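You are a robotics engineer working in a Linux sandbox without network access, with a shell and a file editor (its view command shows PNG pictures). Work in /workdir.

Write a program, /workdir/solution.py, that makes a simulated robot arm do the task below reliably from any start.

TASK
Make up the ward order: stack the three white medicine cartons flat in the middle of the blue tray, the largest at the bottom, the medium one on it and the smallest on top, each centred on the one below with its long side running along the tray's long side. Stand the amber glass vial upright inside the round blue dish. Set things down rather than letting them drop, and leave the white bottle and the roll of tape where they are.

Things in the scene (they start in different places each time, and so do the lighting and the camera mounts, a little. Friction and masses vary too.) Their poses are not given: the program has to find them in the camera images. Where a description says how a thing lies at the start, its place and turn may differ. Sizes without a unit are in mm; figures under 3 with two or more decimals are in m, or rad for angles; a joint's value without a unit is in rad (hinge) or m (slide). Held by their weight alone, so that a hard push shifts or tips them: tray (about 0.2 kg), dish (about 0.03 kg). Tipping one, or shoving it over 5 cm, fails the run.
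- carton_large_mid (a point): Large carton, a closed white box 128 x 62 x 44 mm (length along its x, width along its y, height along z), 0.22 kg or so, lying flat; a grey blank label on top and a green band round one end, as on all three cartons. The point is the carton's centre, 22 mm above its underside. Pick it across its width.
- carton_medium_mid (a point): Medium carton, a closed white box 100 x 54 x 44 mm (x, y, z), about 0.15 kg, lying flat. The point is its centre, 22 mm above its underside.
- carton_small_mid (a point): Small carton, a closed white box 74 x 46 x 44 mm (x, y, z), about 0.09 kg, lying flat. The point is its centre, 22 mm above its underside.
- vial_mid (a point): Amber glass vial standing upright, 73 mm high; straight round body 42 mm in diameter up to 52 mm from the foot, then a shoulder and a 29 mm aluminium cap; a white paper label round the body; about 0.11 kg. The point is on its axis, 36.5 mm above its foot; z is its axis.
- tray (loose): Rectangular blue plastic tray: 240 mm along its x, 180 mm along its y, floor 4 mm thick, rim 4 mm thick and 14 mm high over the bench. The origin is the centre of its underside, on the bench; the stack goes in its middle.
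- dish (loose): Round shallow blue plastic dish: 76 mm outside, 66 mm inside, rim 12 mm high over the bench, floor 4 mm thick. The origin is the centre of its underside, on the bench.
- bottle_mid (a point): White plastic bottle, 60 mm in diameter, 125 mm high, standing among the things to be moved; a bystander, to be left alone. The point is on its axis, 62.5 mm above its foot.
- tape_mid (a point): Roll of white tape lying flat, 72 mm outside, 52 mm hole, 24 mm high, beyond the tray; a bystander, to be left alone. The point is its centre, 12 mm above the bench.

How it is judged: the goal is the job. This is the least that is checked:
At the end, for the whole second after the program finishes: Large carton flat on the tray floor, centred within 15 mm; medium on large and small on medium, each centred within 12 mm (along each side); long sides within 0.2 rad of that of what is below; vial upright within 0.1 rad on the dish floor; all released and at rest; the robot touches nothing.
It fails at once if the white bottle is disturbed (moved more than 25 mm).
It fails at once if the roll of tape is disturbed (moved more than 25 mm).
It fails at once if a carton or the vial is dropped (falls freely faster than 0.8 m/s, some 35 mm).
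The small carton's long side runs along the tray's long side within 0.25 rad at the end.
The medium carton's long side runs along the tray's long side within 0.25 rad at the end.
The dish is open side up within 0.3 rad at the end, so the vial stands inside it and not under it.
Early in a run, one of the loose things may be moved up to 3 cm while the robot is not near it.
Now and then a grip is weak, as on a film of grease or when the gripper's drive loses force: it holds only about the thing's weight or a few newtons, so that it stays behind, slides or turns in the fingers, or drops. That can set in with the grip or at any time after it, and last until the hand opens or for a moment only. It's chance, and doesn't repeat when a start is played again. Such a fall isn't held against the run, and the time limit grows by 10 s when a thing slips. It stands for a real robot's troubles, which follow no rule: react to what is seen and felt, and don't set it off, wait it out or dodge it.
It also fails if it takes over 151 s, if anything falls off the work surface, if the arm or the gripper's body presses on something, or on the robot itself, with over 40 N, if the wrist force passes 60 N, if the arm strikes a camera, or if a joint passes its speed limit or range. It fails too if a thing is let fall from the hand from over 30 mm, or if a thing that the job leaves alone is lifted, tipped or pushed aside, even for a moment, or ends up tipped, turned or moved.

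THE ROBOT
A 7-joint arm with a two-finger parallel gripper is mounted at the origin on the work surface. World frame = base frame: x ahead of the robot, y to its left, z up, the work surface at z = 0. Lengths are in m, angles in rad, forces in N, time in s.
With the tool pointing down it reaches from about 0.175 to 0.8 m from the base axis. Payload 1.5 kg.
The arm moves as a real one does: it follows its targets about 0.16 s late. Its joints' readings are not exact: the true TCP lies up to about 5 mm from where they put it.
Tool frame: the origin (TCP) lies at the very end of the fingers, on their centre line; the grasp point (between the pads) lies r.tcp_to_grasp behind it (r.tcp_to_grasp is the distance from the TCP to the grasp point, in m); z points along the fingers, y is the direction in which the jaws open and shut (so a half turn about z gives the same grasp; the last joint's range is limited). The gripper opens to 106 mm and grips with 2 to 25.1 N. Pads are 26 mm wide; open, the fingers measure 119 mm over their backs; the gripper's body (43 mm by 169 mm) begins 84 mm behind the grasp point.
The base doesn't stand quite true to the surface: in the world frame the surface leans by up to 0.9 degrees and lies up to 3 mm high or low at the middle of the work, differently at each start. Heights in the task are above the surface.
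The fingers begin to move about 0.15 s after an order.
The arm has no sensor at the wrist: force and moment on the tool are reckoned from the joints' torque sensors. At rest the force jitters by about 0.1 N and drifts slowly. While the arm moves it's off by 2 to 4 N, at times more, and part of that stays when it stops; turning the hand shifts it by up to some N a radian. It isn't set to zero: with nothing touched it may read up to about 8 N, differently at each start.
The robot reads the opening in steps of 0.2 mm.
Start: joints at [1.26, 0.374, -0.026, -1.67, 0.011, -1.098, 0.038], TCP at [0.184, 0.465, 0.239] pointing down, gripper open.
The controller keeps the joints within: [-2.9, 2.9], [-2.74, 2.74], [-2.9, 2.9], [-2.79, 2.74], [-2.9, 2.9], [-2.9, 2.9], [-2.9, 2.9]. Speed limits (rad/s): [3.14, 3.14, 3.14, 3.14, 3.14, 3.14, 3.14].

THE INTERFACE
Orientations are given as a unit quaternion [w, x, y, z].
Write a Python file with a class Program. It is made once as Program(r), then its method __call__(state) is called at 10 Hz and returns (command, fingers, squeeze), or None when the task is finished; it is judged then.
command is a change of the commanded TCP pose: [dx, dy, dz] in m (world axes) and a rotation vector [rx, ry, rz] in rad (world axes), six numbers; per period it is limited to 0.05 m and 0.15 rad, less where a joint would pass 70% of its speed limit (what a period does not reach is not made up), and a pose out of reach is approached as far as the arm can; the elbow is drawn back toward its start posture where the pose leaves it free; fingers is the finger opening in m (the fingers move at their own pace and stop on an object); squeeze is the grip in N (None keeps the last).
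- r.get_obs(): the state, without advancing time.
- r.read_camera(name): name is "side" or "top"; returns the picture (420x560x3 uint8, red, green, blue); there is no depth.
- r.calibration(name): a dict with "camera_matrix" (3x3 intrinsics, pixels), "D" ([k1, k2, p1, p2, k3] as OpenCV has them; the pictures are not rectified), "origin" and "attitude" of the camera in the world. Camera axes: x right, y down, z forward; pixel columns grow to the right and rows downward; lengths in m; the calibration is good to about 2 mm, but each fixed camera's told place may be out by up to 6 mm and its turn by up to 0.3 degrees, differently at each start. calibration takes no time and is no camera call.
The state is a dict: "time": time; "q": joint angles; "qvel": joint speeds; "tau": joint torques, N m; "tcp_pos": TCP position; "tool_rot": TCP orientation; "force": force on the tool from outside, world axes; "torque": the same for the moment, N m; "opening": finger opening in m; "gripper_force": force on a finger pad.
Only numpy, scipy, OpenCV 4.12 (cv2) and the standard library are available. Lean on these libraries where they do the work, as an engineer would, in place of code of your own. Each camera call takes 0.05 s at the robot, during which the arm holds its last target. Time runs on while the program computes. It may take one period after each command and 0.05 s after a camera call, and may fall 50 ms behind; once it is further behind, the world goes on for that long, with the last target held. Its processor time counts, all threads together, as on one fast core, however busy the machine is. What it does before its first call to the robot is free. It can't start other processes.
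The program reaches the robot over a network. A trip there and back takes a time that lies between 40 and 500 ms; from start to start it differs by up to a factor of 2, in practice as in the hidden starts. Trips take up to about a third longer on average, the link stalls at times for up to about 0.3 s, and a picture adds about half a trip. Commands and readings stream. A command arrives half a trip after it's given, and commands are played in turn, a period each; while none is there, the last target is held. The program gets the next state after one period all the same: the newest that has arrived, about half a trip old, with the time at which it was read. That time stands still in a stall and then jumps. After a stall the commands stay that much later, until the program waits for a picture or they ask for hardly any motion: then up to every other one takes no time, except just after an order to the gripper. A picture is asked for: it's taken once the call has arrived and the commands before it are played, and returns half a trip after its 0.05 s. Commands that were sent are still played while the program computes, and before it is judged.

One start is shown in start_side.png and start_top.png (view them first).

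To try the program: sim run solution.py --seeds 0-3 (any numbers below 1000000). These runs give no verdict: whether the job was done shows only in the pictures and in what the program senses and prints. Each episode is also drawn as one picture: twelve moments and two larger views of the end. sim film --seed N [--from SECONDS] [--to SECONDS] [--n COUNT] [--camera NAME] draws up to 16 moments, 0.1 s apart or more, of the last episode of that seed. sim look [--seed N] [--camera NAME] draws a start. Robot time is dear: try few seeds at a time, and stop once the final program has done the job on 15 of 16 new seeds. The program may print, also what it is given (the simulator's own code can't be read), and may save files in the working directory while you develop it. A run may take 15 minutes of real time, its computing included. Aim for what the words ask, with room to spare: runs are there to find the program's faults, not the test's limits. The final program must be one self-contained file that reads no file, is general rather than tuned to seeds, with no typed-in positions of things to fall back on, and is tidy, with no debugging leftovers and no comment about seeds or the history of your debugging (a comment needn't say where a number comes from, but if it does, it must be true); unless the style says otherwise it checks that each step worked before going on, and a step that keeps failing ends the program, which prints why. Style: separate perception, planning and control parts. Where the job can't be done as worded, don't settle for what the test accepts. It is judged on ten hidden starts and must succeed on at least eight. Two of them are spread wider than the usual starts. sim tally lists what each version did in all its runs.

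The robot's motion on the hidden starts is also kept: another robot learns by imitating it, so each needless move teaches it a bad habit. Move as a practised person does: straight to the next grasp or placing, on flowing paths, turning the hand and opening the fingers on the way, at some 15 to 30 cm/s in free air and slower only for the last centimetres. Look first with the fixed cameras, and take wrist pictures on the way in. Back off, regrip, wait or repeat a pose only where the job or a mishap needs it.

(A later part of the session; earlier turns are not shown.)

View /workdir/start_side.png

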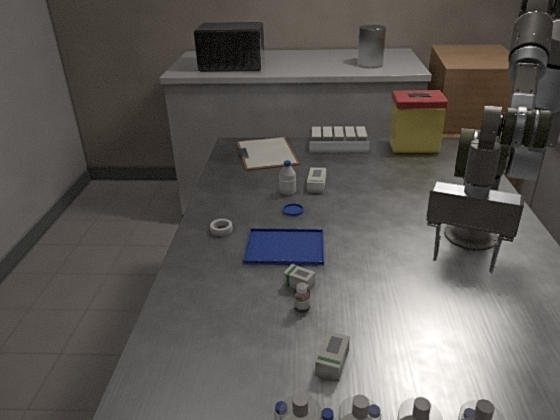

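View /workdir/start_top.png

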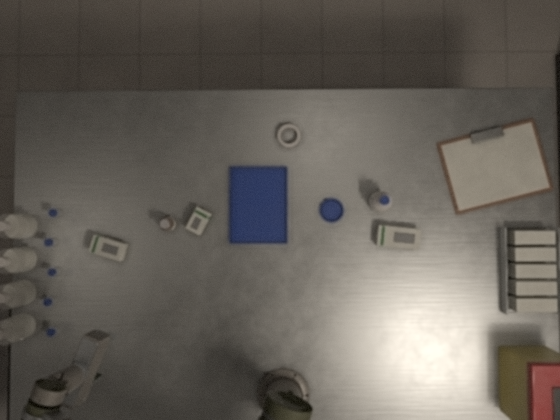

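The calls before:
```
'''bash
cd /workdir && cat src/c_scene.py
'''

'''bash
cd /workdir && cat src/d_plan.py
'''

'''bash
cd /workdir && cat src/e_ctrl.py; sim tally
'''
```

```text
# =============================================================================
# Perception: the scene
# =============================================================================

class Survey:
    """Estimates the errors in the two cameras' told poses, and the bench's height and lean.

    It uses pairs (a resting thing seen by both cameras) and anchors (a point that the
    arm's joints place, seen by one camera).
    """

    SPREAD = np.array(2 * (3 * [0.003] + 3 * [0.0022]) + [0.0025, 0.007, 0.007])
    MIDDLE = np.array([0.5, 0.0])

    def __init__(self, cameras):
        self.cameras = cameras
        self.pairs = []
        self.anchors = []
        self.errors = np.zeros(len(self.SPREAD))

    def bench(self, points):
        return self.errors[12] + (np.asarray(points)[..., :2] - self.MIDDLE) @ self.errors[13:]

    def locate(self, pixels, elevation, camera="top"):
        """The points at an elevation over the bench that appear at these pixels."""
        camera = self.cameras[camera]
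        return camera.locate(pixels, elevation + self.bench(camera.locate(pixels, elevation)))

    def add_pair(self, top_point, side_point, pixels):
        self.pairs.append(np.r_[self.cameras["top"].project(top_point), self.cameras["side"].project(side_point),
                                top_point[2] - self.bench(top_point), pixels])

    def add_anchor(self, camera, seen_at, point, pixels):
        self.anchors.append((camera, camera.project(seen_at), point, pixels))

    def solve(self):
        pairs = np.reshape(self.pairs, (-1, 6))

        def residuals(x):
            self.errors = x * self.SPREAD
            for camera, error in zip(self.cameras.values(), self.errors[:12].reshape(2, 6)):
                camera.pose = camera.told.moved(error[:3], error[3:])
            crossed = self.cameras["side"].project(self.locate(pairs[:, :2], pairs[:, 4]))
            misses = np.concatenate([((crossed - pairs[:, 2:4]) / pairs[:, 5:]).ravel()]
                                    + [(c.project(point) - pixel) / spread for c, pixel, point, spread in self.anchors])
            softened = misses / (1 + (misses / 2) ** 2) ** 0.25  # large misses count only linearly
            return np.r_[x, softened]

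        residuals(least_squares(residuals, self.errors / self.SPREAD, ftol=1e-3, xtol=1e-2).x)


def arm_blocks(tool, opening):
    """Blocks that cover what the hand and forearm hide from the cameras."""
    blocks = [Block(tool @ Pose.level(c), h + 0.003) for c, h in zip(*hand_blocks(opening))]
    wrist = tool.p - WRIST_LENGTH * tool.R[:, 2]
    elbow = np.r_[0.4 * wrist[:2], 0.7]
    along = unit(elbow - wrist)
    across = unit(np.cross(UP, along))
    forearm = Pose((wrist + elbow) / 2, np.stack([along, across, np.cross(along, across)], 1))
    return blocks + [Block(forearm, np.array([np.linalg.norm(elbow - wrist) / 2 + 0.035, 0.06, 0.04]))]


def in_workspace(point):
    return 0.15 < point[0] < 0.95 and abs(point[1]) < 0.68


def half_height(shape, turn):
    """How far a shape in this orientation reaches below its centre."""
    if shape.round:
        return abs(turn[2, 2]) * shape.half[2] + np.hypot(*turn[2, :2]) * shape.half[0]
    return np.abs(turn[2]) @ shape.half


class Scene:
    """What is known of the things: their poses, kept up to date from pictures."""

    MOVE_REACH = 0.04
    CLEAR_VIEW = 0.45

    def __init__(self, calibrations):
        self.cameras = {name: Camera(c) for name, c in calibrations.items()}
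        self.survey = Survey(self.cameras)
        self.poses = {}
        self.best_scores = {}
        self.pictures = {}
        self.tool = None
        self.arm = []
        self.held = {}

    def show(self, images, tool, opening, grip=None):
        """Takes in new pictures, with the state of the hand when they were taken."""
        self.pictures = {name: Picture(self.cameras[name], rgb) for name, rgb in images.items()}
        self.tool, self.arm = tool, arm_blocks(tool, opening)
        self.held = {grip.shape: tool @ grip.in_hand} if grip else {}

    def blocks(self, without):
        """What may hide a thing."""
        return self.arm + [Block(pose, shape.half) for shape, pose in (self.poses | self.held).items()
                           if shape not in (without, TRAY, DISH)]

    def match(self, shape, pose, search, cameras=None, refine=True):
        pictures = [self.pictures[name] for name in cameras or self.pictures]
        return fit(pictures, shape, pose, search, self.blocks(shape), refine)

    def elevation(self, points):
        return points[..., 2] - self.survey.bench(points)

    def view_of(self, shape, camera):
        """The share of a thing's edges that a camera can see just now."""
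        pose, camera = self.poses[shape], self.cameras[camera]
        points = shape.edges(pose.inverse().apply(camera.pose.p)).arrays()[0]
        return camera.sees(pose.apply(points), self.blocks(shape)).mean()

    # ---- finding things

    def spots(self, colour, threshold, width, elevation, sizes, camera="top"):
        """Centre, length and direction of the patches of a colour whose length lies within sizes."""
        for outline in self.pictures[camera].blobs(colour, threshold, width):
            points = self.survey.locate(outline, elevation, camera)
            centre, (a, b), angle = cv2.minAreaRect(points[:, :2].astype(np.float32))
            if in_workspace(centre) and sizes[0] < max(a, b) < sizes[1]:
                yield np.r_[centre, self.survey.bench(centre)], np.radians(angle + 90 * (b > a))

    def guesses(self, shape):
        """Rough poses at which a thing may be standing on the bench."""
        height, middle = 2 * shape.half[2], shape.half[2] * UP
        if shape in CARTONS:
            return [Pose.level(foot + middle, yaw + turn) @ Pose.level([-shape.band, 0, 0])
                    for foot, yaw in self.bands(height) for turn in (np.pi / 2, -np.pi / 2)]
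        if shape is TRAY:
            return [Pose.level(foot + middle, yaw) for threshold in (0.12, 0.3)
                    for foot, yaw in self.spots(BLUE, threshold, 121, height, (0.2, 0.3))]
        if shape is VIAL:
            return [Pose.level(foot + middle) for camera, elevation in (("top", 0.055), ("side", 0.04))
                    for foot, _ in self.spots(AMBER, 0.03, 11, elevation, (0.012, 0.09), camera)]
        top = self.cameras["top"]
        radius = shape.profile[-1, 0] * top.K[0, 0] / (top.pose.p[2] - height)
        pixels = self.pictures["top"].circles(LIGHT if shape is TAPE else BLUE, radius)
        centres = (c - middle for c in self.survey.locate(pixels, height))
        return [Pose.level(c) for c in itertools.islice((c for c in centres if in_workspace(c)
                                                         and self.is_free(c, shape)), 10)]

    def bands(self, elevation, camera="top"):
        """Green bands: the vivid ones first, since faint outlines of neighbours may run together."""
        found = []
        for threshold in (0.12, 0.06):
            found += [(foot, yaw) for foot, yaw in self.spots(GREEN - 0.5 * AMBER, threshold, 9, elevation,
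                                                              (0.025, 0.1), camera)
                      if all(np.linalg.norm(foot - other) > 0.015 for other, _ in found)]
        return found

    def is_free(self, point, shape):
        """Whether a point is off the other things, and clear of the tray's rim."""
        return not any(np.all(np.abs(pose.inverse().apply(point)[:2]) < other.half[:2] + 0.02 * (other is TRAY))
                       for other, pose in self.poses.items() if other is not shape)

    def find(self, shape, cameras=None):
        """Fits of a thing that stands free on the bench, the best first."""
        reach = 0.016 if shape in (VIAL, TRAY) else 0.004 if shape in CARTONS else 0.008
        fits = [self.match(shape, pose, on_bench(shape, pose, reach), cameras) for pose in self.guesses(shape)
                if self.is_free(pose.p, shape)]
        return sorted((f for f in fits if f.share > 0.6), key=lambda f: -f.score)

    def find_all(self):
        """The first look: finds every thing, and surveys the cameras and the bench with them."""
        self.poses = {}
        self.survey.anchors.clear()
        for shape in (TRAY, DISH):
            self.accept(shape, self.find(shape, ["top"]))
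        options = [self.find(carton, ["top"])[:4] for carton in CARTONS]
        apart = [trio for trio in itertools.product(*options)
                 if all(np.linalg.norm(a.pose.p - b.pose.p) > 0.05 for a, b in itertools.combinations(trio, 2))]
        if not apart:
            raise Mishap("cannot find three cartons")
        for carton, found in zip(CARTONS, max(apart, key=lambda trio: sum(f.score for f in trio))):
            self.accept(carton, [found])
        for shape in (BOTTLE, TAPE, VIAL):
            self.poses.update((shape, f.pose) for f in self.find(shape, ["top"])[:1])
        self.sight_gripper(0.018)
        for reach in (0.024, 0.008):
            self.sight_pairs(reach)
            self.resurvey()
        for shape in (BOTTLE, TAPE, VIAL):
            self.accept(shape, self.find(shape))

    def accept(self, shape, fits):
        if not fits or fits[0].score < shape.min_score:
            raise Mishap(f"cannot find the {shape.name}")
        self.poses[shape] = fits[0].pose
        self.best_scores[shape] = max(fits[0].score, 2.0)

    # ---- keeping up with things

    def check(self, shape):
        """Whether a resting thing is "still" there, has "moved", is "hidden" or is "gone", and its pose."""
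        pose = self.poses[shape]
        best = self.match(shape, pose, on_bench(shape, pose, 0.004))
        if best.share < self.CLEAR_VIEW:
            return "hidden", pose
        if best.score < 0.85 * self.best_scores[shape]:
            wide = self.match(shape, pose, on_bench(shape, pose, self.MOVE_REACH, 0.2))
            if wide.score > 1.1 * best.score and wide.share >= self.CLEAR_VIEW:
                best = wide
        if best.score < shape.min_score * (1 + 0.15 * best.share):
            return "gone", pose
        self.best_scores[shape] = max(self.best_scores[shape], best.score)
        pixels = [np.linalg.norm(p.camera.project(best.pose.p) - p.camera.project(pose.p))
                  for p in self.pictures.values()]
        return "moved" if max(pixels) > 2 else "still", best.pose

    def update(self, without=None):
        """Follows the resting things in new pictures from both cameras. Returns what became of each."""
        states = {without: "hidden"}
        for shape in sorted(self.poses, key=lambda s: -self.poses[s].p[2]):
            # Too little shows of a thing under another: it is taken to lie still if that one does.
            above = [states[s] for s in self.pile_on(shape) if shape is not TRAY]
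            if above and above[0] in ("still", "hidden"):
                states[shape] = above[0]
            elif shape is not without:
                states[shape], self.poses[shape] = self.check(shape)
        return states

    def pile_on(self, shape):
        """The things that lie on top of a thing, the uppermost first."""
        under = self.poses[shape].p
        pile = [s for s, pose in self.poses.items() if s in (*CARTONS, VIAL) and pose.p[2] > under[2] + 0.03
                and np.linalg.norm(pose.p[:2] - under[:2]) < shape.half[0]]
        return sorted(pile, key=lambda s: -self.poses[s].p[2])

    def neighbours(self, shape):
        """The things that stand free on the bench within a hand's reach of a thing."""
        centre = self.poses[shape].p
        return [s for s, pose in self.poses.items() if s not in (shape, BOTTLE, TAPE) and self.elevation(pose.p) < 0.05
                and not self.pile_on(s) and np.linalg.norm(pose.p - centre) < s.half[0] + 0.11]

    def sight_in_hand(self, shape):
        """Where the held thing is, if it shows: it can only slide and turn between the pads."""
        expected = self.held[shape]
        across, jaws, along = self.tool.R.T
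        if abs(unit(self.cameras["side"].pose.p - expected.p) @ jaws) < 0.5:
            return None
        near = self.match(shape, expected, shifting(across, 0.004) + shifting(along, 0.004))
        wide = self.match(shape, expected, shifting(across, 0.016) + shifting(along, 0.028) + turning(jaws, 0.54))
        seen = wide if wide.score > 1.12 * near.score else near
        return seen.pose if seen.score > 1.4 and seen.share > self.CLEAR_VIEW else None

    # ---- finding what has fallen

    def fallen_cartons(self, shape):
        """Rough poses, each with a search, for a carton that lies or leans any way up or stands on end."""
        top = self.cameras["top"]
        others = [top.project(pose.apply(np.array([s.band, 0, s.half[2]])))
                  for s, pose in self.poses.items() if s in CARTONS]
        for foot, yaw in self.bands(0.044):
            pixel = top.project(foot + 0.044 * UP)
            if any(np.linalg.norm(pixel - other) < 3 for other in others):
                continue
            band = self.survey.locate(pixel, 0.09)
            search = (shifting(unit(top.pose.p - band), 0.055, 0.005) + shifting(AXES[0], 0.004)
                      + shifting(AXES[1], 0.004))
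            for turn, pitch, roll, lean in itertools.product((1, -1), (0, 0.35, -0.35, 0.7, -0.7), range(4),
                                                             (0, 0.35, -0.35)):
                if not (pitch and lean):
                    R = Rotation.from_euler("ZYX", [yaw + turn * np.pi / 2, pitch, roll * np.pi / 2 + lean])
                    face = 1 + np.argmax(np.abs(R.as_matrix()[2, 1:]))
                    on_top = shape.band * AXES[0] + np.sign(R.as_matrix()[2]) * shape.half * AXES[face]
                    yield Pose(band - R.apply(on_top), R.as_matrix()), search
        # Upside down or on end, the band shows only from the side.
        for foot, _ in self.bands(shape.half[2], "side"):
            for yaw in np.arange(16) * np.pi / 8:
                R = Rotation.from_euler("ZX", [yaw, np.pi]).as_matrix()
                facing = np.sign(R[:, 1] @ (self.cameras["side"].pose.p - foot))
                pose = Pose(foot - R @ [shape.band, facing * shape.half[1], shape.half[2]], R)
                yield pose, shifting(AXES[0], 0.004) + shifting(AXES[1], 0.02) + turning(UP, 0.13, 0.13)
        for up in (1, -1):
            for foot, _ in self.bands(shape.half[0] + up * shape.band, "side"):
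                centre = foot + shape.half[0] * UP + 0.02 * unit((foot - self.cameras["side"].pose.p) * [1, 1, 0])
                for yaw in np.arange(8) * np.pi / 4:
                    pose = Pose(centre, Rotation.from_euler("ZY", [yaw, -up * np.pi / 2]).as_matrix())
                    yield pose, shifting(AXES[0], 0.008) + shifting(AXES[1], 0.02) + turning(UP, 0.26, 0.26)

    def fallen_vials(self):
        """Rough poses, each with a search, for the vial standing or lying, on the bench or on something."""
        top = self.cameras["top"]
        for foot, _ in self.spots(AMBER, 0.03, 15, 0.04, (0.012, 0.08)):
            glass = self.survey.locate(top.project(foot + 0.04 * UP), 0.05)
            search = (shifting(unit(top.pose.p - glass), 0.03, 0.005) + shifting(AXES[0], 0.012)
                      + shifting(AXES[1], 0.012))
            yield Pose.level(glass), search
            for yaw in np.arange(20) * np.pi / 10:
                R = Rotation.from_euler("ZY", [yaw, np.pi / 2]).as_matrix()
                yield Pose(glass - 0.014 * R[:, 2], R), search

    def recognise(self, shape, pose):
        """Whether a thing clearly rests at or near a pose; if so it is noted there."""
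        seen = self.match(shape, pose, on_bench(shape, pose, 0.008))
        if seen.score < 0.85 * self.best_scores[shape] or seen.share < 0.8:
            return False
        self.poses[shape] = seen.pose
        return True

    def relocate(self, shape, near):
        """Searches both pictures for a thing that went missing near a point. Returns whether it was found."""
        before = self.poses.pop(shape)
        if shape in (TRAY, DISH):
            fits = [(f.merit(), f) for f in self.find(shape)]
        else:
            guesses = self.fallen_vials() if shape is VIAL else self.fallen_cartons(shape)
            rough = [self.match(shape, pose, search, refine=False) for pose, search in guesses
                     if np.linalg.norm(pose.p[:2] - near[:2]) < (0.5 if shape is VIAL else 0.3)]
            rough = [f.pose for f in sorted(rough, key=Fit.merit, reverse=True)[:6]]
            level = [self.match(shape, pose, on_bench(shape, pose, 0.008))
                     for guess in rough for pose in self.resting(shape, guess)]
            leaning = [f for f in (self.leaning(shape, guess) for guess in rough[:4]) if f]
            fits = [(f.merit(), f) for f in level] + [(0.92 * f.merit(), f) for f in leaning]
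        fits = [(merit, f.pose) for merit, f in fits if self.believable(shape, f)]
        self.poses[shape] = max(fits, key=lambda pair: pair[0])[1] if fits else before
        return bool(fits)

    def support_under(self, point, below):
        """Elevation of the highest flat surface under a point that is lower than an elevation."""
        levels = [0.0]
        for shape, pose in self.poses.items():
            if np.all(np.abs(pose.inverse().apply(np.r_[point[:2], pose.p[2]])) < shape.half):
                levels.append(FLOOR if shape in (TRAY, DISH) else self.elevation(pose.p) + half_height(shape, pose.R))
        return max(level for level in levels if level <= max(below, FLOOR))

    def resting(self, shape, pose):
        """The level, supported poses that look from above like a rough pose."""
        if shape.round:
            axis = pose.R[:, 2]
            turns = [AXES if axis[2] > 0.7 else Rotation.from_euler("ZY", [np.arctan2(axis[1], axis[0]),
                                                                           np.pi / 2]).as_matrix()]
        else:
            k = np.argmax(np.abs(pose.R[2]))
            level = Rotation.align_vectors(UP, pose.R[:, k] * np.sign(pose.R[2, k]))[0].as_matrix() @ pose.R
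            turns = [level @ rotation(AXES[0] * roll * np.pi / 2) for roll in range(4)]
        for turn in turns:
            height = half_height(shape, turn)
            floor = self.support_under(pose.p, self.elevation(pose.p) - height + 0.025)
            yield Pose(self.survey.locate(self.cameras["top"].project(pose.p), floor + height), turn)

    def leaning(self, shape, pose):
        """The fit in all six freedoms, if it leaves the thing leaning on another."""
        shifts = [step for axis in AXES for step in shifting(axis, 0.003, 0.003)]
        turns = [step for axis in pose.R.T[:2 if shape.round else 3] for step in turning(axis, 0.12, 0.12)]
        found = self.match(shape, pose, shifts + turns)
        points = found.pose.apply(shape.surface())
        gap = min(KDTree(points).query(p.apply(s.surface()))[0].min() for s, p in self.poses.items())
        return found if found.share > 1.2 and gap < 0.012 and self.elevation(points).min() > -0.007 else None

    def believable(self, shape, found):
        """Whether a fit is good in every picture that shows it, and is not made of other things' edges."""
        if found.share < 0.8 or found.score < shape.min_score + 0.3:
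            return False
        if shape not in (TRAY, DISH):
            core = found.pose.apply(0.65 * shape.surface())
            if any(np.all(np.abs(pose.inverse().apply(core)) < other.half, axis=1).any()
                   for other, pose in self.poses.items() if other in CARTONS):
                return False
            top = self.pictures["top"]
            blue = top.channel(BLUE)
            pixels = top.camera.project(core).astype(np.float32)[None]
            if np.mean(cv2.remap(blue - np.median(blue), pixels, None, cv2.INTER_LINEAR) > 0.2) > 0.2:
                return False
        views = [self.match(shape, found.pose, on_bench(shape, found.pose, 0, 0), [name]) for name in self.pictures]
        return all(view.score > shape.min_score for view in views if view.share > self.CLEAR_VIEW)

    # ---- improving the survey

    def sight_pairs(self, reach):
        """Ties the cameras to each other by the things that both see well."""
        self.survey.pairs.clear()
        for shape, pose in self.poses.items():
            seen = self.match(shape, pose, shifting(AXES[0], reach) + shifting(AXES[1], 1.7 * reach, 0.006), ["side"])
            if seen.score > 1.5 and seen.share > 0.75:
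                self.survey.add_pair(pose.p, seen.pose.p, 0.4 if shape in CARTONS else 0.9)

    def sight_gripper(self, reach):
        """Ties the cameras to the arm by the gripper's body; the arm must be at rest."""
        pose = self.tool @ HOUSING
        for name, picture in self.pictures.items():
            across, down = picture.camera.pose.R.T[:2]
            seen = fit([picture], GRIPPER, pose, shifting(across, reach, 0.003) + shifting(down, reach, 0.003),
                       self.arm[3:4])
            if seen.score > GRIPPER.min_score and seen.share > 0.55:
                self.survey.add_anchor(picture.camera, seen.pose.p, pose.p, 1.0)

    def sight_placed(self, shape, released):
        """Ties the top camera to the arm by a carton that the arm is known to have put at a pose."""
        seen = self.match(shape, released, on_bench(shape, released, 0.012), ["top"])
        if seen.score > shape.min_score and seen.share > 0.8:
            self.survey.add_anchor(self.cameras["top"], seen.pose.p, released.p, 0.4)

    def resurvey(self):
        """Solves the survey again and moves the things' poses along with it."""
        top = self.cameras["top"]
        held = {shape: (top.project(pose.p), self.elevation(pose.p)) for shape, pose in self.poses.items()}
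        self.survey.solve()
        for shape, (pixel, elevation) in held.items():
            self.poses[shape] = Pose(self.survey.locate(pixel, elevation), self.poses[shape].R)
```

```text
# =============================================================================
# Planning
# =============================================================================
# The hand keeps its jaws level, so its pose is a "stance": (x, y, z, yaw, tilt about the jaws' axis).

DOWN = np.diag([1.0, -1.0, -1.0])
SUPPORTS = {CARTONS[0]: TRAY, CARTONS[1]: CARTONS[0], CARTONS[2]: CARTONS[1], VIAL: DISH}
BYSTANDERS = (BOTTLE, TAPE)
MAX_TILT = 1.15
SHOULDER = np.array([0, 0, 0.286])
EASY_REACH = 0.795  # of the wrist from the shoulder; further out the elbow has to move too fast
WRIST_TURN = 2.45  # largest yaw of the hand against the direction in which the arm reaches


def turns_of(stances):
    return Rotation.from_euler("ZY", np.asarray(stances)[..., 3:]).as_matrix() @ DOWN


def tool_pose(stance):
    return Pose(np.array(stance[:3]), turns_of(stance))


def stance_of(tool):
    azimuth = np.arctan2(tool.p[1], tool.p[0])
    yaw = azimuth + wrap(np.arctan2(tool.R[0, 1], -tool.R[1, 1]) - azimuth)
    return np.r_[tool.p, yaw, np.arctan2(-tool.R[2, 0], -tool.R[2, 2])]


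def raised(stance, height):
    return stance + [0, 0, height, 0, 0]


def overreach(stances):
    """How far the wrist is taken beyond the arm's easy reach, or too close to its base, at worst."""
    stances = np.atleast_2d(stances)
    wrist = stances[:, :3] - WRIST_LENGTH * turns_of(stances)[:, :, 2] - SHOULDER
    return max(0, np.linalg.norm(wrist, axis=1).max() - EASY_REACH, 0.25 - np.linalg.norm(wrist[:, :2], axis=1).min())


def shortfall(value, wanted):
    return max(0.0, 1 - value / wanted) ** 2


class Obstacles:
    """The things on the bench as a cloud of points; the bystanders count as a little larger."""

    def __init__(self, poses):
        clouds = [pose.apply(shape.surface()) for shape, pose in poses.items()]
        self.points = np.vstack(clouds).astype(np.float32)
        self.pads = np.repeat([0.007 * (shape in BYSTANDERS) for shape in poses], [len(c) for c in clouds])
        self.poses = poses

    def clearance(self, stances, blocks):
        """For each stance, the distance from blocks fixed to the tool to the nearest thing."""
        stances = np.atleast_2d(stances)
        near = (np.abs(self.points[:, :2] - stances[::4, None, :2].astype(np.float32)).max(axis=2) < 0.2).any(axis=0)
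        points, pads, turns = self.points[near], self.pads[near], turns_of(stances)
        least = np.full(len(stances), 1.0)
        for block in blocks:
            to_block = (turns @ block.pose.R).transpose(0, 2, 1)
            centre = to_block @ (stances[:, :3] + turns @ block.pose.p)[..., None]
            local = to_block.astype(np.float32) @ points.T - centre.astype(np.float32)
            outside = np.abs(local) - block.half[:, None].astype(np.float32)
            distance = np.sqrt(np.square(np.maximum(outside, 0)).sum(axis=1)) + np.minimum(outside.max(axis=1), 0)
            least = np.minimum(least, (distance - pads).min(axis=1, initial=1.0))
        return least


def hand_with(opening):
    return [Block(Pose.level(centre), half) for centre, half in zip(*hand_blocks(opening))]


@dataclass(frozen=True)
class Grip:
    shape: object
    width: float
    in_hand: Pose  # the thing's pose in the tool frame
    aside: bool  # whether the thing goes to a free spot on the bench instead of its goal
    slack: bool = False  # whether the grip is already known to have lost force

    def stance_for(self, pose):
        """The stance that puts the held thing at a pose."""
        stance = stance_of(pose @ self.in_hand.inverse())
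        stance[:3] = pose.p - turns_of(stance) @ self.in_hand.p
        return stance

    @property
    def release_opening(self):
        return min(MAX_OPENING, self.width + 0.026)


@dataclass(frozen=True)
class Pick:
    stance: np.ndarray
    opening: float
    grip: Grip
    depth: float  # how far the finger tips reach below the thing's top
    clearance: float


class Planner:
    """Decides what to move next, how to take it, and the paths of the hand."""

    WANTED_CLEARANCE = 0.017
    PATH_MARGIN = 0.025
    SAG = 0.014  # room left under a carried thing, should it slide
    RISES = (0, 0.015, 0.03, 0.05, 0.08, 0.12, 0.17)
    BULGES = (0, 0.06, -0.06, 0.12, -0.12, 0.19, -0.19)

    def __init__(self, scene, tcp_to_grasp):
        self.scene = scene
        self.tcp_to_grasp = tcp_to_grasp

    # ---- the order

    def goal(self, shape):
        support = SUPPORTS[shape]
        top = support.half[2] if support in CARTONS else FLOOR - support.half[2]
        return Pose.level(self.scene.poses[support].p + (top + shape.half[2]) * UP, self.scene.poses[TRAY].yaw)

    def in_place(self, shape):
        pose, goal = self.scene.poses[shape], self.goal(shape)
        off = goal.inverse().apply(pose.p)
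        if pose.R[2, 2] < 0.99 or abs(off[2]) > 0.012:
            return False
        if shape is VIAL:
            return np.hypot(*off[:2]) < 0.014
        tolerance = 0.012 if SUPPORTS[shape] is TRAY else 0.009
        return np.abs(off[:2]).max() < tolerance and abs(wrap(pose.yaw - goal.yaw, np.pi)) < 0.1

    def wanted(self):
        """The first thing of the order that is not in place."""
        return next((shape for shape in SUPPORTS if not self.in_place(shape)), None)

    def next_thing(self):
        """The wanted thing, or whatever lies on top of it."""
        shape = self.wanted()
        return shape and (self.scene.pile_on(shape) or [shape])[0]

    def free_spot(self, near):
        """A place on the bench with room all round, as near as may be to a point."""
        grid = np.stack(np.meshgrid(np.arange(0.36, 0.6, 0.03), np.arange(-0.45, 0.46, 0.03)), -1).reshape(-1, 2)
        room = np.min([np.linalg.norm(grid - pose.p[:2], axis=1) - np.hypot(*shape.half[:2])
                       for shape, pose in self.scene.poses.items() if np.any(pose.p != near)], axis=0)
        spot = grid[np.argmin(np.linalg.norm(grid - near[:2], axis=1) + 10 * np.maximum(0.11 - room, 0))]
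        return np.r_[spot, self.scene.survey.bench(spot)]

    def destinations(self, shape, aside, near):
        """The poses at which a thing may be put down. Set aside, a carton may also stand on end."""
        if not aside:
            goal, count = self.goal(shape), 24 if shape.round else 2
            return [goal.moved(0, UP * 2 * np.pi * k / count) for k in range(count)]
        spot = self.free_spot(near)
        turns = [Rotation.from_euler("ZY", [yaw, pitch]).as_matrix() for yaw in np.arange(8) * np.pi / 4
                 for pitch in ([0] if shape.round else [0, np.pi / 2, -np.pi / 2])]
        return [Pose(spot + half_height(shape, R) * UP, R) for R in turns]

    # ---- grasps

    def posture_cost(self, stance, before):
        azimuth, yaw, tilt = np.arctan2(stance[1], stance[0]), *stance[3:]
        if abs(yaw - azimuth) > WRIST_TURN - 0.4 * abs(tilt) or abs(tilt) > MAX_TILT:
            return np.inf
        # Fingers that point away from the base straighten the wrist.
        outward = -np.sin(tilt) * np.cos(yaw - azimuth)
        return (0.3 * abs(yaw - before[3]) + abs(tilt) + tilt ** 2 + 4 * max(0, outward - 0.3)
                + 100 * overreach(raised(stance, 0.05)))

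    def tip_cost(self, stance, shape, pose):
        """Penalty for finger tips that come near what the thing rests on."""
        lowest = stance[2] - PAD_WIDTH / 2 * abs(np.sin(stance[4]))
        return 30 * shortfall(lowest - pose.p[2] + half_height(shape, pose.R), 0.016)

    def room_cost(self, clearance):
        return 12 * shortfall(clearance, self.WANTED_CLEARANCE)

    def closings(self, shape):
        """The ways to close on a thing: the hand's yaw, the width, and the thing's pose once the pads align it."""
        pose = self.scene.poses[shape]
        if shape.round:
            axis = pose.R[:, 2]
            yaws = np.arange(24) * np.pi / 12 if axis[2] > 0.995 else np.arctan2(axis[1], axis[0]) + [0, np.pi]
            for yaw in yaws:
                jaws = np.array([np.sin(yaw), -np.cos(yaw), 0])
                z = unit(axis - (axis @ jaws) * jaws)
                yield yaw, 2 * shape.half[0], Pose(pose.p, np.stack([np.cross(jaws, z), jaws, z], 1))
            return
        for axis, half in zip(pose.R.T, shape.half):
            if abs(axis[2]) < 0.82 and 2 * half < MAX_OPENING - 0.025:
                jaws = unit(axis * [1, 1, 0])
                aligned = Pose(pose.p, Rotation.align_vectors(jaws, axis)[0].as_matrix() @ pose.R)
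                for turn in (0, np.pi):
                    yield np.arctan2(jaws[0], -jaws[1]) + turn, 2 * half, aligned

    def grasps(self, shape, now):
        """Candidate (cost, stance, width, pose) for taking a thing, before obstacles are considered."""
        for yaw, width, pose in self.closings(shape):
            azimuth = np.arctan2(pose.p[1], pose.p[0])
            yaw = azimuth + wrap(yaw - azimuth)
            along = np.array([np.cos(yaw), np.sin(yaw), 0])
            upright = pose.R[2, 2] > 0.995
            tilts = [0, 0.2, -0.2, 0.4, -0.4] if upright else np.linspace(-1.1, 1.1, 11)
            shifts, rises = [0, 0.008, -0.008, 0.016, -0.016], [0.007, 0.013, 0.018]
            if shape.round:
                shifts, rises, tilts = ([0], [0.002], [0]) if upright else (shifts[:3], rises[:1], tilts)
            for shift, rise, tilt in itertools.product(shifts, rises, tilts):
                behind = np.sin(tilt) * along + np.cos(tilt) * UP
                stance = np.r_[pose.p + shift * along + rise * UP - self.tcp_to_grasp * behind, yaw, tilt]
                cost = self.posture_cost(stance, now) + self.tip_cost(stance, shape, pose) + 60 * (abs(shift) + rise)
                yield cost + 4 * (width > 2 * shape.half[1]), stance, width, pose

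    def pick(self, shape, now):
        """The best grasp from which the thing can go to its goal, or else be set aside."""
        everything, others = Obstacles(self.scene.poses), self.obstacles_without(shape)
        grasps = sorted(self.grasps(shape, now), key=lambda grasp: grasp[0])
        for aside in (False, True) if shape is self.wanted() else (True,):
            destinations = self.destinations(shape, aside, self.scene.poses[shape].p)
            best_cost, best = np.inf, None
            for cost, stance, width, pose in grasps:
                if cost >= best_cost:
                    break
                if aside and shape is self.wanted() and (pose.R[2, 2] > 0.7 or abs(pose.R[2, 0]) > 0.7):
                    break
                grip = Grip(shape, width, tool_pose(stance).inverse() @ pose, aside)
                openings = np.minimum(width + np.array([0.044, 0.034, 0.026, 0.019, 0.012]), MAX_OPENING)
                room = [everything.clearance(stance, hand_with(opening))[0] for opening in openings]
                cost += self.room_cost(max(room))
                if max(room) < 0.002 or cost >= best_cost:
                    continue
                cost += self.placing(grip, stance, destinations, others)[0]
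                if cost < best_cost:
                    depth = pose.p[2] + half_height(shape, pose.R) - stance[2] + PAD_WIDTH / 2 * abs(np.sin(stance[4]))
                    best_cost, best = cost, Pick(stance, openings[np.argmax(room)], grip, depth, max(room))
            if best:
                return best
        raise Failure(f"there is no way to take the {shape.name}")

    def obstacles_without(self, shape):
        return Obstacles({s: pose for s, pose in self.scene.poses.items() if s is not shape})

    def placing(self, grip, now, destinations, obstacles):
        """Cost and pose of the best of the destinations for a held thing."""
        best_cost, best = np.inf, None
        level = [pose for pose in destinations if abs(pose.R[2] @ grip.in_hand.R[1]) < 0.1]
        stances = [grip.stance_for(pose) for pose in level]
        costs = [self.posture_cost(s, now) + self.tip_cost(s, grip.shape, pose) for s, pose in zip(stances, level)]
        for k in np.argsort(costs):
            if costs[k] >= best_cost:
                break
            room = obstacles.clearance(stances[k], hand_with(grip.release_opening))[0]
            cost = costs[k] + self.room_cost(room + 0.005)
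            if cost < best_cost:
                best_cost, best = cost, level[k]
        return best_cost, best

    # ---- paths

    def path(self, start, lift, last, descent, opening, obstacles, grip=None):
        """Stances that rise straight by lift, follow the shortest clear arc, and come straight down to last.

        The lift is made higher if the fingers need that to open; it is returned too.
        """
        blocks = hand_with(opening)
        while not grip and lift < 0.12 and obstacles.clearance(raised(start, lift), blocks)[0] < 0.006:
            lift += 0.01
        if grip:
            blocks.append(Block(grip.in_hand.moved(self.SAG / 2 * AXES[2]), grip.shape.half + self.SAG / 2 * UP))
        ends = np.array([raised(start, lift), raised(last, descent)])
        at_ends = obstacles.clearance(ends, blocks)
        least_rise = min(0.035, 0.25 * np.linalg.norm(ends[1, :2] - ends[0, :2]))

        def candidate(up, down, bulge, samples=30):
            return arc(*ends, least_rise * bool(lift) + self.RISES[up], least_rise + self.RISES[down], bulge, samples)

        def entry(*key):
            return self.arc_cost(np.vstack([ends[0], candidate(*key), ends[1]]), obstacles, grip), key

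        # Best-first search: an arc that comes too near something is raised at that end.
        queue = sorted(entry(0, 0, bulge) for bulge in self.BULGES)
        misses = {}
        while queue:
            key = up, down, bulge = heapq.heappop(queue)[1]
            if key in misses:
                continue
            stances = candidate(*key)
            from_ends = np.linalg.norm(stances[:, None, :2] - ends[:, :2], axis=2)
            needed = np.minimum(self.PATH_MARGIN, (at_ends - 0.002 + 0.15 * from_ends).min(axis=1))
            miss = needed - obstacles.clearance(stances, blocks)
            misses[key] = miss.max()
            if miss.max() <= 0:
                break
            where = miss.argmax() / len(miss)
            if where < 0.7 and up + 1 < len(self.RISES):
                heapq.heappush(queue, entry(up + 1, down, bulge))
            if where > 0.3 and down + 1 < len(self.RISES):
                heapq.heappush(queue, entry(up, down + 1, bulge))
        best = candidate(*min(misses, key=misses.get), samples=120)
        return np.vstack([np.linspace(start, best[0], 12), best, np.linspace(best[-1], last, 12)]), lift

    def arc_cost(self, stances, obstacles, grip):
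        """Length, with penalties for leaving the arm's easy reach and for carrying over what a fall would upset."""
        cost = np.linalg.norm(np.diff(stances[:, :3], axis=0), axis=1).sum() + 15 * overreach(stances)
        if grip:
            for shape, weight in ((BOTTLE, 3), (TAPE, 3), (DISH, 1.5 * (grip.shape is not VIAL))):
                distance = np.linalg.norm(stances[:, :2] - obstacles.poses[shape].p[:2], axis=1).min()
                cost += weight * max(0, shape.half[0] + grip.shape.half[0] + 0.015 - distance)
        return cost


def arc(first, last, rise, fall, bulge, samples):
    """Stances on a spline that leaves first upward and meets last from above, bowed sideways by bulge."""
    over_first, over_last = raised(first, rise), raised(last, fall)
    chord = over_last - over_first
    side = bulge * unit(np.r_[-chord[1], chord[0], 0, 0, 0])
    # A high arc keeps its corners small, so that it starts above whatever stands next to its ends.
    controls = [raised(first, max(0, rise - 0.065)), over_first, over_first + 0.25 * chord + side,
                over_first + 0.75 * chord + side, over_last, raised(last, max(0, fall - 0.065))]
    return BSpline([0, 0, 0, 0, 1 / 3, 2 / 3, 1, 1, 1, 1], np.array(controls), 3)(np.linspace(0, 1, samples))


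def timed(path, start_speed=0.0, end_speed=0.0, top_speed=0.28, acceleration=0.7):
    """Stances along a path, one per control period, slowing for bends and at the ends."""
    metric = np.diff(path, axis=0) * [1, 1, 1, 0.23, 0.4]
    keep = np.linalg.norm(metric, axis=1) > 1e-6
    if not keep.any():
        return path[-1:]
    path, metric = path[np.r_[True, keep]], metric[keep]
    length = np.linalg.norm(metric, axis=1)
    bend = np.linalg.norm(np.diff(unit(metric), axis=0), axis=1) / ((length[1:] + length[:-1]) / 2)
    limit = np.r_[start_speed ** 2, np.clip(acceleration / (bend + 1e-9), 0.05 ** 2, top_speed ** 2), end_speed ** 2]
    distance = np.r_[0, np.cumsum(length)]
    speed = np.sqrt((limit + 2 * acceleration * np.abs(distance[:, None] - distance)).min(axis=1))
    time = np.r_[0, np.cumsum(2 * length / np.maximum(speed[1:] + speed[:-1], 1e-3))]
    ticks = np.linspace(0, time[-1], int(np.ceil(time[-1] / PERIOD)) + 1)[1:]
    return np.stack([np.interp(ticks, time, column) for column in path.T], 1)
```

```text
# =============================================================================
# Control
# =============================================================================
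# Motions are generators that yield one command per control period.

class Arm:
    """Streams stances to the robot and watches what it feels."""

    START = np.array([0.184, 0.465, 0.239])  # the commanded TCP position before the first command
    SQUEEZE = 16.0
    BUMP_FORCE = 14.0
    TOUCH_FORCE = 3.5
    TOUCH_SPEED = 0.011

    def __init__(self, state):
        self.state = state
        self.fresh = True
        self.opening = MAX_OPENING
        self.grip = None
        self.forces = deque([np.array(state["force"])], maxlen=9)
        self.last_step = np.zeros(5)
        self.target = self.tool
        if np.linalg.norm(self.target.p - self.START) < 0.015:
            self.target = tool_pose(np.r_[self.START, self.stance[3], 0])

    def observe(self, state):
        self.fresh = state["time"] > self.state["time"]
        self.state = state
        if self.fresh:
            self.forces.append(np.array(state["force"]))

    @property
    def tool(self):
        """The measured pose."""
        return Pose(np.array(self.state["tcp_pos"]), from_quaternion(self.state["tool_rot"]))

    @property
    def tool_in_picture(self):
        """The pose when the last picture was taken: the arm, closing in on its target, was then further from it."""
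        tool = self.tool
        behind = tool.p - self.target.p
        return tool.moved(1.3 * behind) if self.last_step.any() else tool

    @property
    def on_course(self):
        """Whether the hand is at its target, but for the lag of a slow descent."""
        behind = self.tool.p[2] - self.target.p[2]
        return close(self.tool, self.target.moved(np.clip(behind, 0, 0.016) * UP), 0.007, 0.05)

    @property
    def stance(self):
        """The commanded pose."""
        return stance_of(self.target)

    def command(self, stance):
        target = tool_pose(stance)
        change = np.r_[target.p - self.target.p, rotvec(target.R @ self.target.R.T)]
        change /= max(1, np.linalg.norm(change[:3]) / 0.045, np.linalg.norm(change[3:]) / 0.145)
        before, self.target = self.stance, self.target.moved(change[:3], change[3:])
        self.last_step = self.stance - before
        return change, self.opening, self.SQUEEZE

    def hold(self):
        self.last_step = np.zeros(5)
        return np.zeros(6), self.opening, self.SQUEEZE

    @property
    def slack(self):
        return self.state["gripper_force"] < 0.5 * self.SQUEEZE

    def check_grip(self):
        if self.grip and abs(self.state["opening"] - self.grip.width) > 0.005:
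            raise Mishap(f"the {self.grip.shape.name} slipped")
        if self.grip and self.slack and not self.grip.slack:
            raise Mishap(f"the grip on the {self.grip.shape.name} went slack")

    def follow(self, stances, opening=None, open_above=-np.inf):
        """Moves through stances; the fingers go to an opening once the hand is above a height."""
        for stance in stances:
            self.check_grip()
            if np.linalg.norm(self.forces[-1] - np.median(self.forces, axis=0)) > self.BUMP_FORCE:
                yield self.command(raised(stance_of(self.tool), 0.005))
                raise Mishap("the hand met something")
            if opening is not None and stance[2] >= open_above:
                self.opening = opening
            yield self.command(stance)

    def halt(self):
        """Stops within two periods. A descent is undone at once: a fallen thing may lie below the fingers."""
        if self.last_step[2] < 0:
            step = self.last_step * [0.5, 0.5, 0, 0.5, 0.5]
            yield self.command(raised(self.stance + step, max(0, self.tool.p[2] + 0.004 - self.stance[2])))
        for _ in range(2):
            yield self.command(self.stance + self.last_step * [0.5, 0.5, 0, 0.5, 0.5])

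    def settle(self):
        """Waits for rest. Returns whether the arm got to its target; if not, carries on from where it is."""
        for k in range(25):
            before = self.tool
            yield self.hold()
            if k >= 2 and self.fresh and close(before, self.tool, 0.0015, 0.006):
                break
        arrived = close(self.tool, self.target, 0.005, 0.035)
        if not arrived:
            self.target = self.tool
        return arrived

    def await_fingers(self, done):
        for _ in range(20):
            if done(self.state):
                return
            yield self.hold()

    def grasp(self, width, excess=0.004):
        """Closes the fingers. Returns whether they hold something of a width, or up to excess more."""
        self.opening = 0.0
        yield from self.await_fingers(lambda state: state["opening"] < width - 0.004
                                      or (state["opening"] < width + excess and state["gripper_force"] > 2))
        if self.slack:
            yield self.hold()
        return -0.004 < self.state["opening"] - width < excess

    def release(self, opening):
        before, self.grip, self.opening = self.state["opening"], None, opening
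        yield from self.await_fingers(lambda state: state["opening"] > min(before + 0.004, opening - 0.002))

    def lower_until_touch(self, expected, early, late):
        """Lowers a held thing: quickly to early above the expected stance, then slowly to late below it."""
        early = np.clip(self.stance[2] - expected[2], 0.001, early)
        slow_from = raised(expected, early)
        approach = timed(np.linspace(self.stance, slow_from, 20), 0.05, self.TOUCH_SPEED, 0.08, 0.2)
        step = self.TOUCH_SPEED * PERIOD
        creep = [raised(slow_from, -depth) for depth in np.arange(step, early + late + step, step)]
        free = [force[2] for force in list(self.forces)[-3:]]
        for stance in [*approach, *creep, *2 * creep[-1:]]:
            for _ in range(5):
                if self.fresh:
                    break
                yield self.hold()
            self.check_grip()
            if self.forces[-1][2] - np.median(free[-8:]) > self.TOUCH_FORCE:
                yield self.command(np.r_[self.stance[:2], self.tool.p[2] + 0.0005, self.stance[3:]])
                return
            free.append(self.forces[-1][2])
            yield self.command(stance)


class Program:
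    MAX_TRIES = 7
    GLANCE_SPEED = 0.07
    HOVER = 0.018  # height of the finger tips over a thing when it is last checked
    SET_DOWN = 0.024  # height of a held thing over its resting place when it is last checked

    def __init__(self, r):
        self.r = r
        self.scene = Scene({name: r.calibration(name) for name in ("top", "side")})
        self.planner = Planner(self.scene, r.tcp_to_grasp)
        self.arm = Arm(r.get_obs())
        self.lift = 0.0  # how far the hand must rise straight before it may move sideways
        self.taken_from = None
        self.unconfirmed = {}  # things put down but not yet seen there, with the pose they were let go at
        self.missing = {}  # things that have to be searched for, with where they were last
        self.steps = self.run()

    def __call__(self, state):
        self.arm.observe(state)
        try:
            return next(self.steps, None)
        except Failure as failure:
            print(f"Stopped: {failure}.")
            return None

    def run(self):
        self.first_look()
        tries = Counter()
        while True:
            shape = self.arm.grip.shape if self.arm.grip else self.planner.next_thing()
            tries[shape] += 1
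            if tries[shape] > self.MAX_TRIES:
                raise Failure(f"the {shape.name} keeps going wrong" if shape else "cannot confirm the result")
            try:
                if shape is None:
                    if (yield from self.confirm()):
                        print("The order is made up.")
                        return
                    continue
                if not self.arm.grip:
                    yield from self.take(shape)
                yield from self.deliver()
            except Mishap as mishap:
                print(f"At {self.arm.state['time']:.1f} s {mishap}.")
                yield from self.recover()

    # ---- looking

    def look(self, cameras=("top", "side")):
        images = {name: self.r.read_camera(name) for name in cameras}
        self.arm.observe(self.r.get_obs())
        self.scene.show(images, self.arm.tool_in_picture, self.arm.state["opening"], self.arm.grip)

    def first_look(self):
        for attempt in range(3):
            self.look()
            try:
                return self.scene.find_all()
            except Mishap as mishap:
                if attempt == 2:
                    raise Failure(str(mishap)) from None

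    def review(self, doubtful=("gone",), without=None):
        """Brings the scene up to date from the last pictures of both cameras. Returns the doubtful things."""
        states = self.scene.update(without)
        for shape, state in states.items():
            if state in ("still", "moved"):
                self.unconfirmed.pop(shape, None)
        return [shape for shape, state in states.items() if state in doubtful and shape not in BYSTANDERS]

    def has_moved(self, shape, neighbours=(), look_again=("moved", "gone")):
        """Whether the last glance, backed by a look with both cameras, shows a thing or a neighbour displaced."""
        scene = self.scene
        suspects = [s for s in neighbours if scene.check(s)[0] == "moved"]
        if not suspects and scene.check(shape)[0] not in look_again:
            return False
        self.look()
        checks = {s: scene.check(s) for s in (shape, *suspects)}
        if checks[shape][0] == "gone":
            self.missing[shape] = scene.poses[shape].p
            raise Mishap(f"the {shape.name} is not where it was")
        moved = {s: pose for s, (state, pose) in checks.items() if state == "moved"}
        scene.poses.update(moved)
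        return bool(moved)

    def refresh_grip(self):
        """Corrects the held thing's pose in the hand from the last picture. Returns whether it sits as expected."""
        grip = self.arm.grip
        seen = self.scene.sight_in_hand(grip.shape)
        if seen is None:
            return False
        now = self.scene.tool.inverse() @ seen
        shift = now.p - grip.in_hand.p
        slipped = (abs(shift[0]) > 0.007 or shift[2] > 0.005
                   or np.linalg.norm(rotvec(now.R @ grip.in_hand.R.T)) > 0.15)
        if not slipped:
            now = grip.in_hand.moved(shift * [0.0 if grip.shape.round else 0.6, 0, 0])
        self.arm.grip = replace(grip, in_hand=now)
        return not slipped

    # ---- the steps

    def travel(self, end, descent, opening, end_speed):
        arm, start = self.arm, self.arm.stance
        path, lift = self.planner.path(start, self.lift, end, descent, opening, Obstacles(self.scene.poses), arm.grip)
        self.lift = 0.0
        yield from arm.follow(timed(path, end_speed=end_speed), None if arm.grip else opening,
                              start[2] + lift if lift else -np.inf)

    def glance(self, camera):
        """Takes one picture on the way in, after making up for any commands that the joints were too slow for."""
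        arm, stance = self.arm, self.arm.stance
        for _ in range(4):
            self.look([camera])
            if arm.on_course:
                return
            if not (yield from arm.settle()):
                yield from arm.follow(timed(np.linspace(arm.stance, stance, 20), top_speed=0.1))
        raise Mishap("the arm fell short of its pose")

    def take(self, shape):
        arm, scene = self.arm, self.scene
        for _ in range(4):
            pick = self.planner.pick(shape, arm.stance)
            yield from self.travel(raised(pick.stance, pick.depth + self.HOVER), 0.005, pick.opening,
                                   self.GLANCE_SPEED)
            scene.show({}, arm.target, pick.opening)
            yield from self.glance(max(scene.cameras, key=lambda camera: scene.view_of(shape, camera)))
            if not self.has_moved(shape, scene.neighbours(shape), ("moved", "gone", "hidden")):
                break
        else:
            raise Mishap(f"the {shape.name} does not stay put")
        yield from arm.await_fingers(lambda state: state["opening"] > pick.opening - 0.008)
        self.lift = pick.depth + 0.004
        speed = 0.14 if pick.clearance > 0.007 else 0.02
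        yield from arm.follow(timed(np.linspace(arm.stance, pick.stance, 20), min(speed, self.GLANCE_SPEED), 0,
                                    speed, 0.4))
        arm.opening = 0.0
        yield arm.hold()
        try:
            self.look_while_closing(shape)
            # A thing that leans on another may only square up in the fingers once it is lifted.
            if not (yield from arm.grasp(pick.grip.width, 0.004 if scene.poses[shape].R[2, 2] > 0.999 else 0.012)):
                self.missing[shape] = scene.poses[shape].p
                raise Mishap(f"the fingers did not close on the {shape.name}")
        except Mishap:
            yield from arm.release(pick.opening)
            raise
        self.taken_from = scene.poses.pop(shape)
        self.unconfirmed.pop(shape, None)
        centre = arm.tool.inverse().apply(self.taken_from.p) * [1, 0, 1]
        arm.grip = replace(pick.grip, width=arm.state["opening"], in_hand=Pose(centre, pick.grip.in_hand.R))

    def look_while_closing(self, shape):
        """Uses the moment at rest to improve the survey and to check what has been done so far."""
        scene = self.scene
        self.look()
        scene.sight_gripper(0.009)
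        for placed, released in self.unconfirmed.items():
            if placed in CARTONS and placed is not shape:
                scene.sight_placed(placed, released)
        scene.resurvey()
        gone = self.review(without=shape)
        if any(s is SUPPORTS[shape] or s in CARTONS[:list(SUPPORTS).index(shape)] for s in gone):
            raise Mishap("something is not where it was left")
        if self.planner.next_thing() not in (shape, None):
            raise Mishap(f"the {self.planner.wanted().name} is out of place")

    def deliver(self):
        arm, scene, shape = self.arm, self.scene, self.arm.grip.shape
        if SUPPORTS[shape] in CARTONS and not self.planner.in_place(SUPPORTS[shape]):
            arm.grip = replace(arm.grip, aside=True)
        for _ in range(4):
            destinations = self.planner.destinations(shape, arm.grip.aside, self.taken_from.p)
            goal = self.planner.placing(arm.grip, arm.stance, destinations, Obstacles(scene.poses))[1]
            if goal is None:
                raise Failure(f"there is no way to put the {shape.name} down")
            yield from self.travel(raised(arm.grip.stance_for(goal), self.SET_DOWN), 0.012, arm.grip.width,
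                                   self.GLANCE_SPEED)
            yield from self.glance("side")
            arm.check_grip()
            sure = self.refresh_grip()
            if arm.grip.aside or not self.has_moved(SUPPORTS[shape]):
                break
        else:
            raise Mishap(f"the {SUPPORTS[shape].name} does not stay put")
        grip = arm.grip
        yield from arm.lower_until_touch(grip.stance_for(goal), 0.005 if sure else 0.012, 0.010)
        yield from arm.release(grip.release_opening)
        released = arm.tool @ grip.in_hand
        self.unconfirmed[shape] = scene.poses[shape] = Pose(np.r_[released.p[:2], goal.p[2]], goal.R)
        self.lift = goal.p[2] + half_height(shape, goal.R) + 0.012 - arm.stance[2]

    def confirm(self):
        """Lifts the hand clear and checks the whole order."""
        yield from self.rise(self.lift + 0.04)
        self.look()
        if self.review() or self.unconfirmed:
            yield from self.stand_back_and_look()
        return self.planner.wanted() is None and not self.unconfirmed

    def rise(self, height):
        self.lift = 0.0
        yield from self.arm.follow(timed(np.linspace(self.arm.stance, raised(self.arm.stance, height), 20)))

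    # ---- mishaps

    def recover(self):
        """Stops, and finds out how things stand; further mishaps on the way start it afresh."""
        for _ in range(3):
            try:
                return (yield from self.take_stock())
            except Mishap as mishap:
                print(f"At {self.arm.state['time']:.1f} s {mishap}.")
        raise Failure("mishaps keep following one another")

    def take_stock(self):
        arm, scene, grip = self.arm, self.scene, self.arm.grip
        yield from arm.halt()
        yield from arm.settle()
        opening = arm.state["opening"]
        if grip and opening > 0.02:
            rest = grip.stance_for(self.taken_from)
            if arm.slack and abs(opening - grip.width) < 0.003 and np.linalg.norm(arm.stance[:2] - rest[:2]) < 0.012:
                return (yield from self.regrip(np.r_[arm.stance[:2], rest[2], arm.stance[3:]]))
            if grip.shape is VIAL and opening < grip.width - 0.005:
                # It has slid down and hangs by its cap.
                grip = replace(grip, in_hand=Pose(-(VIAL.half[2] - 0.012) * grip.in_hand.R[:, 2], grip.in_hand.R))
            arm.grip = replace(grip, width=opening, slack=arm.slack)
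            self.lift = max(0.01, self.taken_from.p[2] + 0.04 - (arm.tool @ grip.in_hand).p[2])
            if not self.missing:
                return
        elif grip:
            shape, last_held = grip.shape, arm.tool @ grip.in_hand
            arm.grip, arm.opening, self.lift = None, opening, 0.0
            scene.poses[shape] = self.taken_from
            self.look()
            at_goal = Pose.level(self.planner.goal(shape).p, last_held.yaw)
            if not (scene.recognise(shape, self.taken_from) or scene.recognise(shape, at_goal)):
                self.missing[shape] = last_held.p
            elif not self.review(without=shape):
                return
        self.lift = max(self.lift, 0.04)
        yield from self.stand_back_and_look()

    def regrip(self, rest):
        """Sets a thing that has hardly left its place down again and takes a fresh hold of it."""
        arm, grip = self.arm, self.arm.grip
        arm.grip = replace(grip, slack=True)
        yield from arm.lower_until_touch(rest, 0.002, 0.0)
        self.scene.poses[grip.shape] = self.taken_from
        self.lift = grip.shape.half[2] + 0.015
        yield from arm.release(grip.width + 0.012)
        if arm.stance[2] > rest[2] + 0.002:
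            yield from arm.follow(timed(np.linspace(arm.stance, rest, 20), top_speed=0.04))
        if not (yield from arm.grasp(grip.width)):
            yield from arm.release(grip.release_opening)
            self.missing[grip.shape] = self.taken_from.p
            raise Mishap(f"the fingers did not close on the {grip.shape.name}")
        del self.scene.poses[grip.shape]
        arm.grip = replace(grip, slack=False)

    def stand_back_and_look(self):
        """Takes the arm out of both cameras' way and finds whatever is missing."""
        arm, scene = self.arm, self.scene
        azimuth = np.arctan2(arm.stance[1], arm.stance[0])
        for swing in (0, -0.7 * np.sign(azimuth), 0.7 * np.sign(azimuth)):
            direction = np.clip(azimuth + swing, -1.1, 1.1)
            yaw = direction + np.clip(arm.stance[3] - direction, -1.5, 1.5)
            back = np.r_[0.29 * np.cos(direction), 0.29 * np.sin(direction), 0.22, yaw, 0]
            yield from self.travel(back, 0, arm.grip.width if arm.grip else MAX_OPENING, 0)
            self.look()
            for shape in self.review(("gone", "moved")) + list(self.unconfirmed):
                self.missing.setdefault(shape, scene.poses[shape].p)
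            self.unconfirmed = {}
            for shape in sorted(self.missing, key=lambda s: -s.half[0]):
                if scene.relocate(shape, self.missing[shape]):
                    del self.missing[shape]
            if not self.missing:
                return
        raise Failure(f"cannot find the {next(iter(self.missing)).name}")
version 1, grab.py: 12 runs, on seeds 0-11; peak wrist force 0 N, highest fall 0 mm, largest shift of a thing to be left alone 0 mm
version 2, ex.py: 1 runs, on seeds 3; peak wrist force 42 N, highest fall 0 mm, largest shift of a thing to be left alone 0 mm
version 3, dbg.py: 2 runs, on seeds 0-1; peak wrist force 23 N, highest fall 0 mm, largest shift of a thing to be left alone 0 mm
version 4, dbg.py: 8 runs, on seeds 2-9; peak wrist force 20 N, highest fall 1 mm, largest shift of a thing to be left alone 0 mm
version 5, dbgdrop.py: 1 runs, on seeds 20; peak wrist force 15 N, highest fall 61 mm, largest shift of a thing to be left alone 0 mm
version 6, grab.py: 40 runs, on seeds 100-139; peak wrist force 0 N, highest fall 0 mm, largest shift of a thing to be left alone 0 mm
version 7, dbg.py: 8 runs, on seeds 5,8,102-103,111,116-117,124; peak wrist force 20 N, highest fall 4 mm, largest shift of a thing to be left alone 0 mm
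version 8, dbg.py: 2 runs, on seeds 117,124; peak wrist force 16 N, highest fall 0 mm, largest shift of a thing to be left alone 0 mm
version 9, dbgdrop.py: 4 runs, on seeds 200-203; peak wrist force 61 N, highest fall 70 mm, largest shift of a thing to be left alone 0 mm
version 10, dbgdrop.py: 4 runs, on seeds 200,202,204-205; peak wrist force 27 N, highest fall 81 mm, largest shift of a thing to be left alone 0 mm
The program as it stands hasn't run.
```

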